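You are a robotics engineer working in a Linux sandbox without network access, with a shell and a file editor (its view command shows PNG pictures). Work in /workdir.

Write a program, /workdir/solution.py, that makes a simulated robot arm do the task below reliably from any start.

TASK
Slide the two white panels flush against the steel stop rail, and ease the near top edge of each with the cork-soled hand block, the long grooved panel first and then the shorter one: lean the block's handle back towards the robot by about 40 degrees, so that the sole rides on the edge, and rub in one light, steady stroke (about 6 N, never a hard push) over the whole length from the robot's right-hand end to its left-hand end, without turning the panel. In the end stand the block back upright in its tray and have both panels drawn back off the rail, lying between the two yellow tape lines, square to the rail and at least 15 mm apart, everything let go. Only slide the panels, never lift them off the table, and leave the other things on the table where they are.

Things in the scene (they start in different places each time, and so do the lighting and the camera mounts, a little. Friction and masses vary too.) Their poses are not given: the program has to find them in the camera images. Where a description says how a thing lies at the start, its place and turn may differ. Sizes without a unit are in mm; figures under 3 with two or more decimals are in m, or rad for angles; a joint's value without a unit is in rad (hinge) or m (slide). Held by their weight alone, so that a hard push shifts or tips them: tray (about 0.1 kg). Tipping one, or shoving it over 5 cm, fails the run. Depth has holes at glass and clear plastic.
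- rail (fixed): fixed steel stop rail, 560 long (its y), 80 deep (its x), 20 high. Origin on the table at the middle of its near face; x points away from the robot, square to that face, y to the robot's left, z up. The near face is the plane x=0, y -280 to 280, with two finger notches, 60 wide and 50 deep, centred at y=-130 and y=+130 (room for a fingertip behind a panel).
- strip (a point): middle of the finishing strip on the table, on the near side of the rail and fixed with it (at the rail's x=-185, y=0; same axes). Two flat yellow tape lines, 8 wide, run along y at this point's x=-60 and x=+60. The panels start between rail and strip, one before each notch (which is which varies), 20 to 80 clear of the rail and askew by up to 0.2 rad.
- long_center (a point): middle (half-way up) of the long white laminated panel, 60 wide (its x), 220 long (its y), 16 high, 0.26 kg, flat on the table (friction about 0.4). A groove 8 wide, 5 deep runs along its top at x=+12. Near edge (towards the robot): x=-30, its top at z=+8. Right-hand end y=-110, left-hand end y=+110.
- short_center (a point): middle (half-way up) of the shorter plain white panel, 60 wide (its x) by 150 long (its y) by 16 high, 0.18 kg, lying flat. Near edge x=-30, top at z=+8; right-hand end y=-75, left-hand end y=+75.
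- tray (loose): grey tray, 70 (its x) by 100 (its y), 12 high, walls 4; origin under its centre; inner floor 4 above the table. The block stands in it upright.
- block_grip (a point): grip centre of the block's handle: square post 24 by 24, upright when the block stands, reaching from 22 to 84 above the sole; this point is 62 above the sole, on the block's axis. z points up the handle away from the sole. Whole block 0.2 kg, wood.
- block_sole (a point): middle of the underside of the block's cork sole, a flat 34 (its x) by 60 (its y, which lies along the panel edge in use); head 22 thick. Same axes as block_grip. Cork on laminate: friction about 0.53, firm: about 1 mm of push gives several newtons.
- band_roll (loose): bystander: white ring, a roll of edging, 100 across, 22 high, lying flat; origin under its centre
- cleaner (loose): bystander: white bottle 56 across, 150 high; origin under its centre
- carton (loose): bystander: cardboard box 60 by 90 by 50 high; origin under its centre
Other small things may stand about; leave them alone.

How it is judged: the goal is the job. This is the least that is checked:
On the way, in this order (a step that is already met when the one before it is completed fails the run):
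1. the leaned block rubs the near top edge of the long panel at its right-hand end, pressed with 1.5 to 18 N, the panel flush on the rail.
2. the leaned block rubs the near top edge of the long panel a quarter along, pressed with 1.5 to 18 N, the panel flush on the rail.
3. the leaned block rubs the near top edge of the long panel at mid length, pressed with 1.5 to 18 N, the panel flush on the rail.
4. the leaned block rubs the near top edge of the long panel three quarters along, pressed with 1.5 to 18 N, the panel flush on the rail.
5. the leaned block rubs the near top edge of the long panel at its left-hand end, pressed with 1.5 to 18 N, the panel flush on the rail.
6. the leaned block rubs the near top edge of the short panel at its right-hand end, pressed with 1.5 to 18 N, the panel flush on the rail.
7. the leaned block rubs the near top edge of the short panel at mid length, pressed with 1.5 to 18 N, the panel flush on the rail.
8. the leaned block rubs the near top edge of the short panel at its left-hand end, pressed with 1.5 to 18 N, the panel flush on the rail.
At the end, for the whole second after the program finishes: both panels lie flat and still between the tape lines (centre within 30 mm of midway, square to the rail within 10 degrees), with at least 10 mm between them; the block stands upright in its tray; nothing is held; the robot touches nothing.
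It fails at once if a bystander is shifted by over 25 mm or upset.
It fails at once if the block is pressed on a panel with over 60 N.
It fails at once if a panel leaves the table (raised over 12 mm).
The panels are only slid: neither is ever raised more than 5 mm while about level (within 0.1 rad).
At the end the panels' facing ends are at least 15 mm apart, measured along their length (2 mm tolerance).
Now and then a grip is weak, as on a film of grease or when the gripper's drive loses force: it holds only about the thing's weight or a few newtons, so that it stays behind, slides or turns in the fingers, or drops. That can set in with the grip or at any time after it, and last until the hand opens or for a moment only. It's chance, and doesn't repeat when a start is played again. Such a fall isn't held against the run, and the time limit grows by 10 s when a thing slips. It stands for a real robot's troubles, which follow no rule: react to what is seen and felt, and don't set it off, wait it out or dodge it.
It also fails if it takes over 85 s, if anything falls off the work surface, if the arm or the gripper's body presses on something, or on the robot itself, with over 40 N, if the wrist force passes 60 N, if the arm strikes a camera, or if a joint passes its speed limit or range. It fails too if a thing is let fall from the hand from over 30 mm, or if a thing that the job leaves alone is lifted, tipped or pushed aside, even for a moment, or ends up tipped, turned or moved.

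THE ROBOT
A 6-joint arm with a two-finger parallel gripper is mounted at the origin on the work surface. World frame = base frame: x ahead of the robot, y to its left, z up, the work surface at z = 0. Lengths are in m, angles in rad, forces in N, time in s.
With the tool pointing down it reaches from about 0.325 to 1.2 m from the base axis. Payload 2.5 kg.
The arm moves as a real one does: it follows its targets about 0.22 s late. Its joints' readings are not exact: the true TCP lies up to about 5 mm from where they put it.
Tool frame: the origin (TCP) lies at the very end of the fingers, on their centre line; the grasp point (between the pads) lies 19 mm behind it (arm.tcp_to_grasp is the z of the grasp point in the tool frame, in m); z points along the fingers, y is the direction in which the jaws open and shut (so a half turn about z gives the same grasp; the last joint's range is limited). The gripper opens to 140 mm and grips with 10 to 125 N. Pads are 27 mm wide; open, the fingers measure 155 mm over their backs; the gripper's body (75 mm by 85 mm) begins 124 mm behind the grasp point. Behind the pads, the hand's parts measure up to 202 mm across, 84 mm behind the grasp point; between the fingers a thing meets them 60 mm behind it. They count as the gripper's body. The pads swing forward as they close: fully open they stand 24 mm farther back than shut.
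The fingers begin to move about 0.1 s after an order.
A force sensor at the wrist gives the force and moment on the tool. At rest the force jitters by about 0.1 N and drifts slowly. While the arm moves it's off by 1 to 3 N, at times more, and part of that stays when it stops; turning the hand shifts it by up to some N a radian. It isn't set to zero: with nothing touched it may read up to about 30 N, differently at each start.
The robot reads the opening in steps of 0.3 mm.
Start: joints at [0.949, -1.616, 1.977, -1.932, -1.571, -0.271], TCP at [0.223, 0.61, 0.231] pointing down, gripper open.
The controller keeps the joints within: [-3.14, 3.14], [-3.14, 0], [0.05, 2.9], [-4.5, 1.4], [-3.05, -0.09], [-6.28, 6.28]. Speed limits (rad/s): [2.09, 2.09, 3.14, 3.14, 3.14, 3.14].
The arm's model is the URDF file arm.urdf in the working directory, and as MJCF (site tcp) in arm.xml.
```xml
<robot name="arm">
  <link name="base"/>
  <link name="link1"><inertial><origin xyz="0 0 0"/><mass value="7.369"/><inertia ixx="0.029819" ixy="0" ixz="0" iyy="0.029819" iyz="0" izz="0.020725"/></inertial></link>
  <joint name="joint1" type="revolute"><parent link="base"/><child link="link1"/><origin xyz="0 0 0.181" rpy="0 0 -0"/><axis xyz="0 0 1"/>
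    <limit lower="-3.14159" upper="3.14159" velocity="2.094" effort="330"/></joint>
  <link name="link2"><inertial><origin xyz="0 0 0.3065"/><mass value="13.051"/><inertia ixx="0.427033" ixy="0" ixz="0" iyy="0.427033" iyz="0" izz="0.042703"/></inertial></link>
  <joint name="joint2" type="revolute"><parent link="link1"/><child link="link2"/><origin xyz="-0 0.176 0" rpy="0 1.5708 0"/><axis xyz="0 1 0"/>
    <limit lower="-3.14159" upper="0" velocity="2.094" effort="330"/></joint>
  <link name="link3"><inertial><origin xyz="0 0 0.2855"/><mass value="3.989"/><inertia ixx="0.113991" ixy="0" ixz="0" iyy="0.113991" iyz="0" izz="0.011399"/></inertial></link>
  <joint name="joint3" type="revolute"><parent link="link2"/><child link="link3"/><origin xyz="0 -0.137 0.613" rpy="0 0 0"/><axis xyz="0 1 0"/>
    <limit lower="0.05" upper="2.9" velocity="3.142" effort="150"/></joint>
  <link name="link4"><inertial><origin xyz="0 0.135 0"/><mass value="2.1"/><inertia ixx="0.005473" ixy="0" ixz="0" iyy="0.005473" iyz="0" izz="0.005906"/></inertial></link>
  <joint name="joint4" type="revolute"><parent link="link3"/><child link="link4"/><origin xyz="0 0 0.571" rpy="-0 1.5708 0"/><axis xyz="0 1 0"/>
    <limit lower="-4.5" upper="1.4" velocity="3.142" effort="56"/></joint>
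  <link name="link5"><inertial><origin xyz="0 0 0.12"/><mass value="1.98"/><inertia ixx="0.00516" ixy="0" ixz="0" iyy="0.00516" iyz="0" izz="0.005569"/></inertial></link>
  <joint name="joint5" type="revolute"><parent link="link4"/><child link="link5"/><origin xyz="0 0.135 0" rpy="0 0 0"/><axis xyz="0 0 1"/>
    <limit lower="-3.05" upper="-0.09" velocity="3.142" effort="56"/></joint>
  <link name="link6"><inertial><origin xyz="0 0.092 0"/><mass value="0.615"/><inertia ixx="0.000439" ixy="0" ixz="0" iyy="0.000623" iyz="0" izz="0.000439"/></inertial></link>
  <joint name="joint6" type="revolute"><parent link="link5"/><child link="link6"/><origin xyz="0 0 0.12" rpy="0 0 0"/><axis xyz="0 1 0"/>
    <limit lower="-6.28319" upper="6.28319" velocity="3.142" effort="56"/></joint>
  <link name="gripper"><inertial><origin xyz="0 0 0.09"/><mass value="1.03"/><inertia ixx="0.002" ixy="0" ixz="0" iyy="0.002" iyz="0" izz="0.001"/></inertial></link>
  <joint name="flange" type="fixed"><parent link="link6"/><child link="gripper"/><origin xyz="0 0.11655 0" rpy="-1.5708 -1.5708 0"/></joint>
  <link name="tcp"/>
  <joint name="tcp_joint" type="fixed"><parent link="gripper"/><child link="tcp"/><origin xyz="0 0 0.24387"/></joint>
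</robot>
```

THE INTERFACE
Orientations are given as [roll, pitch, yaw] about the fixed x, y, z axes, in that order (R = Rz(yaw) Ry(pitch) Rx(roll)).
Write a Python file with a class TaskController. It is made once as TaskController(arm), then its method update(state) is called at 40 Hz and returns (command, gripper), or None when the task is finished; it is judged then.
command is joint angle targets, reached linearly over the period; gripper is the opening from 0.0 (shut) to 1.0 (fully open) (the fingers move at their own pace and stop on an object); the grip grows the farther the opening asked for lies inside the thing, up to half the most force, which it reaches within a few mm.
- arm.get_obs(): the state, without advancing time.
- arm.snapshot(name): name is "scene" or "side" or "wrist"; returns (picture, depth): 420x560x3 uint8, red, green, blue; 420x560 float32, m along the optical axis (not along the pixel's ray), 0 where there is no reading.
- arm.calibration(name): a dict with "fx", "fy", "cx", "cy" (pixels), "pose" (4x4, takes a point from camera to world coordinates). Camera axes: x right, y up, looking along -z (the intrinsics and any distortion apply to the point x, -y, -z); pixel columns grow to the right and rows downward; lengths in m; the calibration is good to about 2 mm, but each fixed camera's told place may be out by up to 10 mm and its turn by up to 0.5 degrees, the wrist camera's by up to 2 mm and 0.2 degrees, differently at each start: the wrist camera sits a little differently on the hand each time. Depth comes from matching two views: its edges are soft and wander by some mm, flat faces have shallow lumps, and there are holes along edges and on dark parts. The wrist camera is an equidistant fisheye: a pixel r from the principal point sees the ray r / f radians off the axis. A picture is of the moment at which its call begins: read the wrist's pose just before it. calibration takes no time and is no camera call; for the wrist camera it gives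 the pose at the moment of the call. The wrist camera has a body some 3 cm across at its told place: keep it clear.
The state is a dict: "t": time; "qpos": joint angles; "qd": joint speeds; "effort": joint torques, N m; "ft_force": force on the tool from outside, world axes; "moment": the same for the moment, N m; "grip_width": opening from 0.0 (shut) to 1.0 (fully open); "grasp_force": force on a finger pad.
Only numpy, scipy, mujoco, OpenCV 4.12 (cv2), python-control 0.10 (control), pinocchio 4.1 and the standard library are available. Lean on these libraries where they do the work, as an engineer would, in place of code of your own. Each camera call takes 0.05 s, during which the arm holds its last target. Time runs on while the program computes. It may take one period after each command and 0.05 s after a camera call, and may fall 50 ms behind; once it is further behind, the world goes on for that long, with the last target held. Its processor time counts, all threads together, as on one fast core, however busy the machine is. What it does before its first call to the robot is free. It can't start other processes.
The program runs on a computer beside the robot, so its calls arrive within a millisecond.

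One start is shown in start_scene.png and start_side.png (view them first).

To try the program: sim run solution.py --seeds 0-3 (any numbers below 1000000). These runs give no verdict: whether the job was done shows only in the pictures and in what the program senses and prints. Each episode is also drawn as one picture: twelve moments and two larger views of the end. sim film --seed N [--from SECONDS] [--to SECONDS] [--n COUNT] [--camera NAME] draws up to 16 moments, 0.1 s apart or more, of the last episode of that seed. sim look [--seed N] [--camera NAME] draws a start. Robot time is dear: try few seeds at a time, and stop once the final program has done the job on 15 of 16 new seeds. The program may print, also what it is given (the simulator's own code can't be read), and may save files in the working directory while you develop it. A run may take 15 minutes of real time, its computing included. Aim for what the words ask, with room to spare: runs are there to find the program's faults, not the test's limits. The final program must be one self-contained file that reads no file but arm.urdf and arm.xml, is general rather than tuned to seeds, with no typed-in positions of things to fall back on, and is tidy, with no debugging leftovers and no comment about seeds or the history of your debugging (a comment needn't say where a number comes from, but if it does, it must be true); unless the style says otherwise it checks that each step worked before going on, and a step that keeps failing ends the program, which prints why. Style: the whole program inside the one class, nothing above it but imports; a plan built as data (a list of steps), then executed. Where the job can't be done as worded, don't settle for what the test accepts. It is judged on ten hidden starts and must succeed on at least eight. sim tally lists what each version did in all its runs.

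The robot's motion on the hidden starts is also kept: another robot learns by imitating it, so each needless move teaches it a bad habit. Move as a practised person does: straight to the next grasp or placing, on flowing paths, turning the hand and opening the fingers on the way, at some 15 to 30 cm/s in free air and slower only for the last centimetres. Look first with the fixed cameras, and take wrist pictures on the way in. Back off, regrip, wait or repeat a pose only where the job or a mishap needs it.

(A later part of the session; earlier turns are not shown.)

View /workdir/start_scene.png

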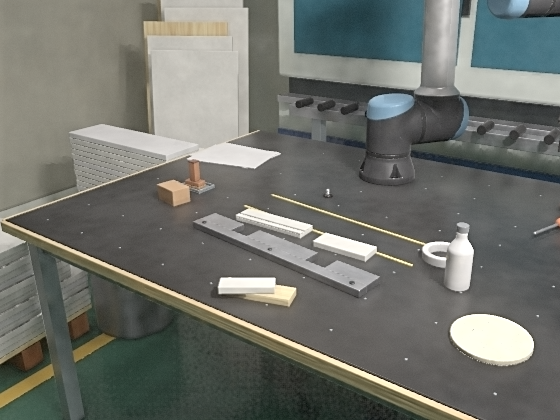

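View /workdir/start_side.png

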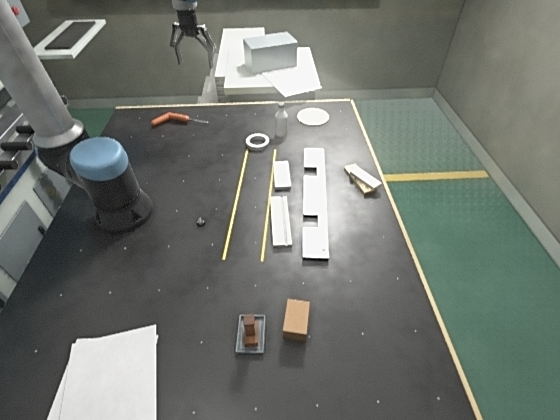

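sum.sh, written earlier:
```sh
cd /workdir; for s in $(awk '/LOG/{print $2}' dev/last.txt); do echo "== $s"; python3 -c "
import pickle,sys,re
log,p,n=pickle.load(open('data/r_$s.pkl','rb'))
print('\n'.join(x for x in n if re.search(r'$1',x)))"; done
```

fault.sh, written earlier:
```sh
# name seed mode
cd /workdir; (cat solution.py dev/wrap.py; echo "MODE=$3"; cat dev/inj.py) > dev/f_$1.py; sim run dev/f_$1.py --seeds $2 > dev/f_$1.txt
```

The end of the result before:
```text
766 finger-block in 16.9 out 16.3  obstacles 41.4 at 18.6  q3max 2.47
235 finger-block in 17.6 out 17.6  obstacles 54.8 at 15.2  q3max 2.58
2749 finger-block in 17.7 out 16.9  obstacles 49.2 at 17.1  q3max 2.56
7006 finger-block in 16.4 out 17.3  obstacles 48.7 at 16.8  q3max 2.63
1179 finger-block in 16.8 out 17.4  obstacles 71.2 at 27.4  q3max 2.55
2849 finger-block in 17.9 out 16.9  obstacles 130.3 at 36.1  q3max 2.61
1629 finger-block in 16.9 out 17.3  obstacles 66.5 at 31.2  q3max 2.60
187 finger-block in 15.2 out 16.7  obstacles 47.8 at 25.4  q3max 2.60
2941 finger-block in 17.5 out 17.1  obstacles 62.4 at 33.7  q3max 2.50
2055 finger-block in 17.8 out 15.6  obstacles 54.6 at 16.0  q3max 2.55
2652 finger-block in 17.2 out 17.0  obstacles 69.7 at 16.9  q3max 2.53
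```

```bash
cd /workdir; sh dev/fault.sh a 4 "('touch',3.0,.03,.4)" &
sh dev/fault.sh b 15 "('touch',1.5,.02402,None)" &
sh dev/fault.sh c 16 "(\"'ease_edge', 'long'\",0.1,.03,.3)" &
sh dev/fault.sh d 5 "(\"'ease_edge', 'short'\",1.2,.03,.3)" & wait; cat dev/f_[abcd].txt | tee dev/last.txt;  sh dev/sum.sh 'block|held|stroke|down|ease|tray'
```

```text
seed 4: ran (83.73 s, 0.53 s of it while the program computed)
  peaks (forces smoothed over 0.04 s; joint_speed as a share of its limit): {'wrist_N': 13.53, 'joint_speed': 0.79}
  printed:
    16.0 s, take_block: the block slipped on being lifted
    16.4 s, stow_block: the block has left the fingers
    34.9 s, ease_edge long: the block has left the fingers
    41.7 s, ease_edge long: the block sits badly in the fingers
    Done after 82.3 s.
    LOG 7006
seed 4 drawn, picture: /workdir/pics/film_40_4.png
1 run
seed 15: ran (69.33 s, 0.46 s of it while the program computed)
  peaks (forces smoothed over 0.04 s; joint_speed as a share of its limit): {'wrist_N': 12.35, 'joint_speed': 0.33}
  printed:
    22.9 s, ease_edge long: the sole did not bear steadily on the edge
    24.0 s, stow_block: the block has left the fingers
    Done after 68.0 s.
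    LOG 1153
seed 15 drawn, picture: /workdir/pics/film_39_15.png
1 run
seed 16: ran (53.13 s, 0.53 s of it while the program computed)
  peaks (forces smoothed over 0.04 s; joint_speed as a share of its limit): {'wrist_N': 11.22, 'joint_speed': 0.35}
  printed:
    16.9 s, ease_edge long: the block has left the fingers
    Done after 51.7 s.
    LOG 3407
seed 16 drawn, picture: /workdir/pics/film_41_16.png
1 run
seed 5: ran (54.8 s, 0.45 s of it while the program computed)
  peaks (forces smoothed over 0.04 s; joint_speed as a share of its limit): {'wrist_N': 11.3, 'joint_speed': 0.43}
  printed:
    26.8 s, ease_edge short: the block has left the fingers
    Done after 53.4 s.
    LOG 1179
seed 5 drawn, picture: /workdir/pics/film_38_5.png
1 run
== 7006
12.07 step ('take_block',)
13.62 block 0.9824 [ 0.4583 -0.4382 -0.0015] [0. 0. 1.] 0.3508
13.62 tray [247, 0, 197, 200] [ 0.4512 -0.4332  0.2791]
15.99 held 1090 0.9973 [  0.2871  -0.     -15.8626] [-0.     0.853 -0.   ]
15.99 step ('stow_block',)
15.99 held 1043 0.9971 [ 0.2163  0.     -5.2571] [-0.     -0.2283 -0.    ]
15.99 tray [453, 4, 296, 198] [ 0.4509 -0.4331  0.275 ]
16.44 step ('find_block',)
17.62 block 0.9967 [ 0.428  -0.4476  0.0248] [-0.9217 -0.3137 -0.2281] 0.2831
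17.62 tray [199, 17, 183, 186] [ 0.4521 -0.4327  0.2748]
17.62 step ('stow_block',)
18.49 block 1.0000 [ 0.4311 -0.4496  0.0249] [-0.9203 -0.3169 -0.2294] 0.3048
18.49 tray [174, 8, 192, 179] [ 0.4538 -0.4314  0.2799]
20.82 held 1424 1.0000 [ 0.2569  0.     -2.8219] [-0.      0.1464  0.    ]
22.67 held 1426 1.0000 [ 0.1285  0.     -0.1804] [-0.    -0.089  0.   ]
22.67 tray [403, 148, 242, 248] [ 0.4508 -0.4337  0.2879]
24.32 down True [-0.0365  0.0672  0.6965 -0.059  -0.0246]
24.92 block 0.9917 [ 0.4514 -0.4331  0.0006] [0. 0. 1.] 0.2855
24.92 tray [397, 0, 201, 130] [ 0.4508 -0.4337  0.2879]
24.92 step ('take_block',)
25.74 block 0.9912 [ 0.4512 -0.4321 -0.0008] [0. 0. 1.] 0.2896
25.74 tray [285, 0, 204, 204] [ 0.4511 -0.4333  0.2833]
28.07 held 1327 1.0000 [ 0.6474  0.     -0.2542] [-0.      0.3489  0.    ]
28.07 step ('ease_edge', 'long')
28.92 held 1330 1.0000 [-0.2626  0.      0.0052] [-0.      0.1555  0.    ]
29.87 held 1343 1.0000 [-0.0423 -0.      0.0085] [-0.      0.0379  0.    ]
34.87 step ('find_block',)
36.27 block 1.0000 [ 0.5168 -0.1615  0.0121] [-0.9855  0.1549 -0.0687] -0.3442
36.27 tray [114, 86, 119, 79] [ 0.4528 -0.4336  0.2743]
36.27 step ('ease_edge', 'long')
39.37 block 1.0000 [ 0.5197 -0.1613  0.0124] [-0.9907  0.1173 -0.0684] -0.1632
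39.37 tray [121, 137, 183, 39] [ 0.4548 -0.4336  0.2858]
41.69 held 896 1.0000 [-0.5253  0.     -0.3847] [-0.      0.1104 -0.    ]
41.69 step ('stow_block',)
45.42 held 934 1.0000 [-0.1501 -0.     -0.0202] [-0.      0.0837 -0.    ]
45.42 tray [0, 26, 2, 0] [ 0.4548 -0.4336  0.2858]
46.49 down True [-0.0003  0.0724  2.7523 -0.051   0.0549]
47.09 block 0.9746 [ 0.4545 -0.4336  0.0005] [0. 0. 1.] 0.2997
47.09 tray [0, 266, 0, 123] [ 0.4548 -0.4336  0.2858]
47.09 step ('take_block',)
48.84 block 0.9738 [ 0.4498 -0.4363 -0.0019] [0. 0. 1.] 0.2997
48.84 tray [229, 0, 208, 189] [ 0.4519 -0.4331  0.2905]
51.17 held 1318 1.0000 [-0.8657 -0.      0.7872] [-0.      0.3542 -0.    ]
51.17 step ('ease_edge', 'long')
52.04 held 1312 1.0000 [-0.0303  0.     -0.003 ] [-0.     -0.0953  0.    ]
52.97 held 1344 1.0000 [-0.0767  0.     -0.0055] [-0.      0.0979  0.    ]
59.49 stroke False 3.8690 6.1115 7.4977 -0.0630
59.74 held 1317 1.0000 [-0.0279  0.      0.0187] [-0.      0.0406  0.    ]
59.74 step ('ease_edge', 'short')
60.92 held 1307 1.0000 [ 0.1108  0.     -0.0595] [-0.     -0.0489  0.    ]
66.24 stroke False 3.7498 5.6088 7.6202 0.5383
66.49 held 1329 1.0000 [-0.1254  0.     -0.0302] [-0.      0.1163  0.    ]
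66.49 step ('stow_block',)
68.99 held 1315 1.0000 [ 0.0896 -0.      0.0455] [-0.     -0.1195  0.    ]
68.99 tray [293, 48, 8, 211] [ 0.4514 -0.433   0.2964]
70.77 down True [-0.0253  0.0774  0.337   0.0166 -0.0123]
71.37 block 0.9755 [ 0.4519 -0.433  -0.0013] [0. 0. 1.] 0.2647
71.37 tray [403, 0, 289, 276] [ 0.4516 -0.4334  0.2832]
== 1153
12.78 step ('take_block',)
14.35 block 0.9604 [ 0.4527 -0.4354  0.001 ] [0. 0. 1.] -0.1091
14.35 tray [237, 31, 217, 140] [ 0.4553 -0.4366 -0.0707]
16.62 held 1340 1.0000 [ 0.4146 -0.      0.3241] [-0.      0.6427  0.    ]
16.62 step ('ease_edge', 'long')
18.45 held 1249 1.0000 [-0.105  -0.      0.0765] [-0.      0.1384  0.    ]
19.38 held 1309 1.0000 [-0.1145  0.     -0.0152] [-0.      0.0667  0.    ]
22.70 stroke True 0.4679 5.3524 7.5456 0.3032
22.95 held 1155 1.0000 [-11.8572   0.       1.1482] [-0.      2.5287  0.    ]
22.95 step ('stow_block',)
23.98 step ('find_block',)
25.10 block 0.9553 [ 0.5278  0.027  -0.0033] [0. 0. 1.] 0.0122
25.10 tray [0, 0, 90, 0] [ 0.4553 -0.4366 -0.0707]
25.10 step ('stow_block',)
25.70 block 0.9577 [ 0.5284  0.0269 -0.003 ] [0. 0. 1.] -0.0047
25.70 tray [0, 0, 0, 0] [ 0.4553 -0.4366 -0.0707]
28.00 held 1280 1.0000 [0.2079 0.     0.5291] [-0.      0.8209  0.    ]
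29.95 held 1340 1.0000 [ 0.0581 -0.     -0.0189] [-0.     -0.0816  0.    ]
29.95 tray [310, 91, 179, 215] [ 0.4559 -0.4358 -0.0725]
31.80 down True [-0.0386  0.0776  0.0168 -0.0031 -0.1088]
32.40 block 0.9890 [ 0.4567 -0.4334  0.0013] [0. 0. 1.] -0.0756
32.40 tray [396, 0, 277, 283] [ 0.456  -0.4358 -0.0657]
32.40 step ('take_block',)
32.70 block 0.9802 [ 0.4566 -0.434   0.0012] [0. 0. 1.] -0.0856
32.70 tray [297, 0, 228, 233] [ 0.4554 -0.4358 -0.0758]
35.00 held 1328 1.0000 [-0.208  0.     0.062] [-0.      0.7585  0.    ]
35.00 step ('ease_edge', 'long')
36.83 held 1257 1.0000 [-0.0064  0.      0.0587] [-0.     -0.0328  0.    ]
37.75 held 1263 1.0000 [ 0.0566 -0.     -0.0528] [-0.     -0.0966  0.    ]
44.17 stroke False 4.0120 5.8338 7.7503 0.2886
44.42 held 1320 1.0000 [-0.0153  0.      0.0331] [-0.      0.1014  0.    ]
44.42 step ('ease_edge', 'short')
46.35 held 1277 1.0000 [-0.0545  0.     -0.0318] [-0.     -0.0298  0.    ]
47.27 held 1281 1.0000 [ 0.0397 -0.      0.0468] [-0.      0.0665  0.    ]
52.30 stroke False 3.5363 6.2796 7.9871 -0.1830
52.55 held 1265 1.0000 [-0.004  0.    -0.04 ] [-0.     -0.0875  0.    ]
52.55 step ('stow_block',)
54.38 held 1317 1.0000 [-0.0061 -0.      0.0128] [-0.      0.1032  0.    ]
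54.38 tray [305, 86, 85, 215] [ 0.4562 -0.4358 -0.0688]
56.17 down True [-0.0196  0.0679  0.2602 -0.0241 -0.0124]
56.77 block 0.9804 [ 0.4572 -0.4338  0.0012] [0. 0. 1.] -0.0391
56.77 tray [388, 0, 275, 281] [ 0.4561 -0.436  -0.0706]
== 3407
12.42 step ('take_block',)
14.04 block 0.9649 [ 0.5599 -0.3407  0.0016] [0. 0. 1.] 0.2384
14.04 tray [248, 0, 198, 180] [ 0.5634 -0.3382  0.0879]
16.39 held 1327 1.0000 [0.0615 0.     0.1714] [-0.      0.5041  0.    ]
16.39 step ('ease_edge', 'long')
16.89 step ('find_block',)
17.99 block 0.9436 [ 0.5657 -0.3311  0.0006] [0. 0. 1.] 0.2286
17.99 tray [179, 116, 147, 178] [ 0.5634 -0.338   0.083 ]
17.99 step ('ease_edge', 'long')
18.57 block 0.9608 [ 0.5658 -0.3318  0.0011] [0. 0. 1.] 0.2387
18.57 tray [220, 0, 171, 192] [ 0.563  -0.3381  0.0925]
20.84 held 1331 1.0000 [-0.1193  0.      0.6156] [-0.      0.6246  0.    ]
21.67 held 1325 1.0000 [-0.0846  0.      0.073 ] [-0.     -0.0034  0.    ]
22.59 held 1297 1.0000 [-0.0214  0.     -0.0487] [-0.      0.0938  0.    ]
29.14 stroke False 4.4535 6.2562 7.9503 -0.2543
29.39 held 1334 1.0000 [-0.0465  0.      0.0115] [-0.     -0.0017  0.    ]
29.39 step ('ease_edge', 'short')
30.59 held 1274 1.0000 [ 0.0322  0.     -0.0126] [-0.      0.0187  0.    ]
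35.59 stroke False 4.3251 5.9626 7.7305 0.1189
35.84 held 1365 1.0000 [-0.0417  0.     -0.0273] [-0.     -0.0257  0.    ]
35.84 step ('stow_block',)
38.24 held 1325 1.0000 [0.0526 0.     0.0268] [-0.   -0.01  0.  ]
38.24 tray [296, 78, 112, 223] [ 0.5636 -0.3376  0.1044]
40.07 down True [-0.0453  0.0411  0.0444 -0.0331 -0.0585]
40.67 block 0.9888 [ 0.5644 -0.337   0.0017] [0. 0. 1.] 0.1108
40.67 tray [390, 0, 289, 286] [ 0.5635 -0.3378  0.098 ]
== 1179
12.25 step ('take_block',)
13.85 block 0.9782 [ 0.3828 -0.3193 -0.0007] [0. 0. 1.] -0.0569
13.85 tray [232, 14, 199, 147] [ 0.3817 -0.3227 -0.0756]
16.23 held 1309 1.0000 [-0.6751  0.      0.2091] [-0.      0.2157  0.    ]
16.23 step ('ease_edge', 'long')
17.68 held 1250 1.0000 [-0.0592 -0.      0.0258] [-0.      0.0873  0.    ]
18.60 held 1242 1.0000 [0.025  0.     0.0138] [-0.     -0.1809  0.    ]
24.95 stroke False 4.0372 5.9988 8.2638 0.0994
25.20 held 1282 1.0000 [-0.0818 -0.     -0.0398] [-0.      0.1334  0.    ]
25.20 step ('ease_edge', 'short')
26.80 step ('find_block',)
27.95 block 1.0000 [ 0.5659 -0.0544  0.0138] [-0.9403 -0.3317 -0.0766] 0.4510
27.95 tray [107, 0, 0, 63] [ 0.3817 -0.3227 -0.0756]
27.95 step ('ease_edge', 'short')
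28.65 block 1.0000 [ 0.5636 -0.0491  0.0137] [-0.902  -0.4255 -0.0736] 0.4049
28.65 tray [0, 0, 14, 0] [ 0.3817 -0.3227 -0.0756]
30.95 held 1412 1.0000 [ 0.574  -0.     -0.8364] [ 0.     -0.0242  0.    ]
32.00 held 1416 1.0000 [-0.0438  0.     -0.1155] [-0.      0.0188  0.    ]
32.92 held 1423 1.0000 [ 0.0707  0.     -0.2313] [-0.      0.0081  0.    ]
38.02 stroke False 3.6923 6.0282 7.6617 -0.0575
38.27 held 1431 1.0000 [-0.0014 -0.      0.0192] [-0.    -0.053  0.   ]
38.27 step ('stow_block',)
39.73 held 1398 1.0000 [0.0978 0.     0.3057] [-0.      0.0204  0.    ]
39.73 tray [303, 131, 182, 147] [ 0.3817 -0.3232 -0.0529]
41.58 down True [ 0.0073  0.0052  0.0001  0.0149 -0.0229]
42.17 block 0.9972 [ 0.3824 -0.3235  0.0006] [0. 0. 1.] -0.0505
42.17 tray [419, 0, 174, 161] [ 0.3819 -0.3232 -0.0609]
```

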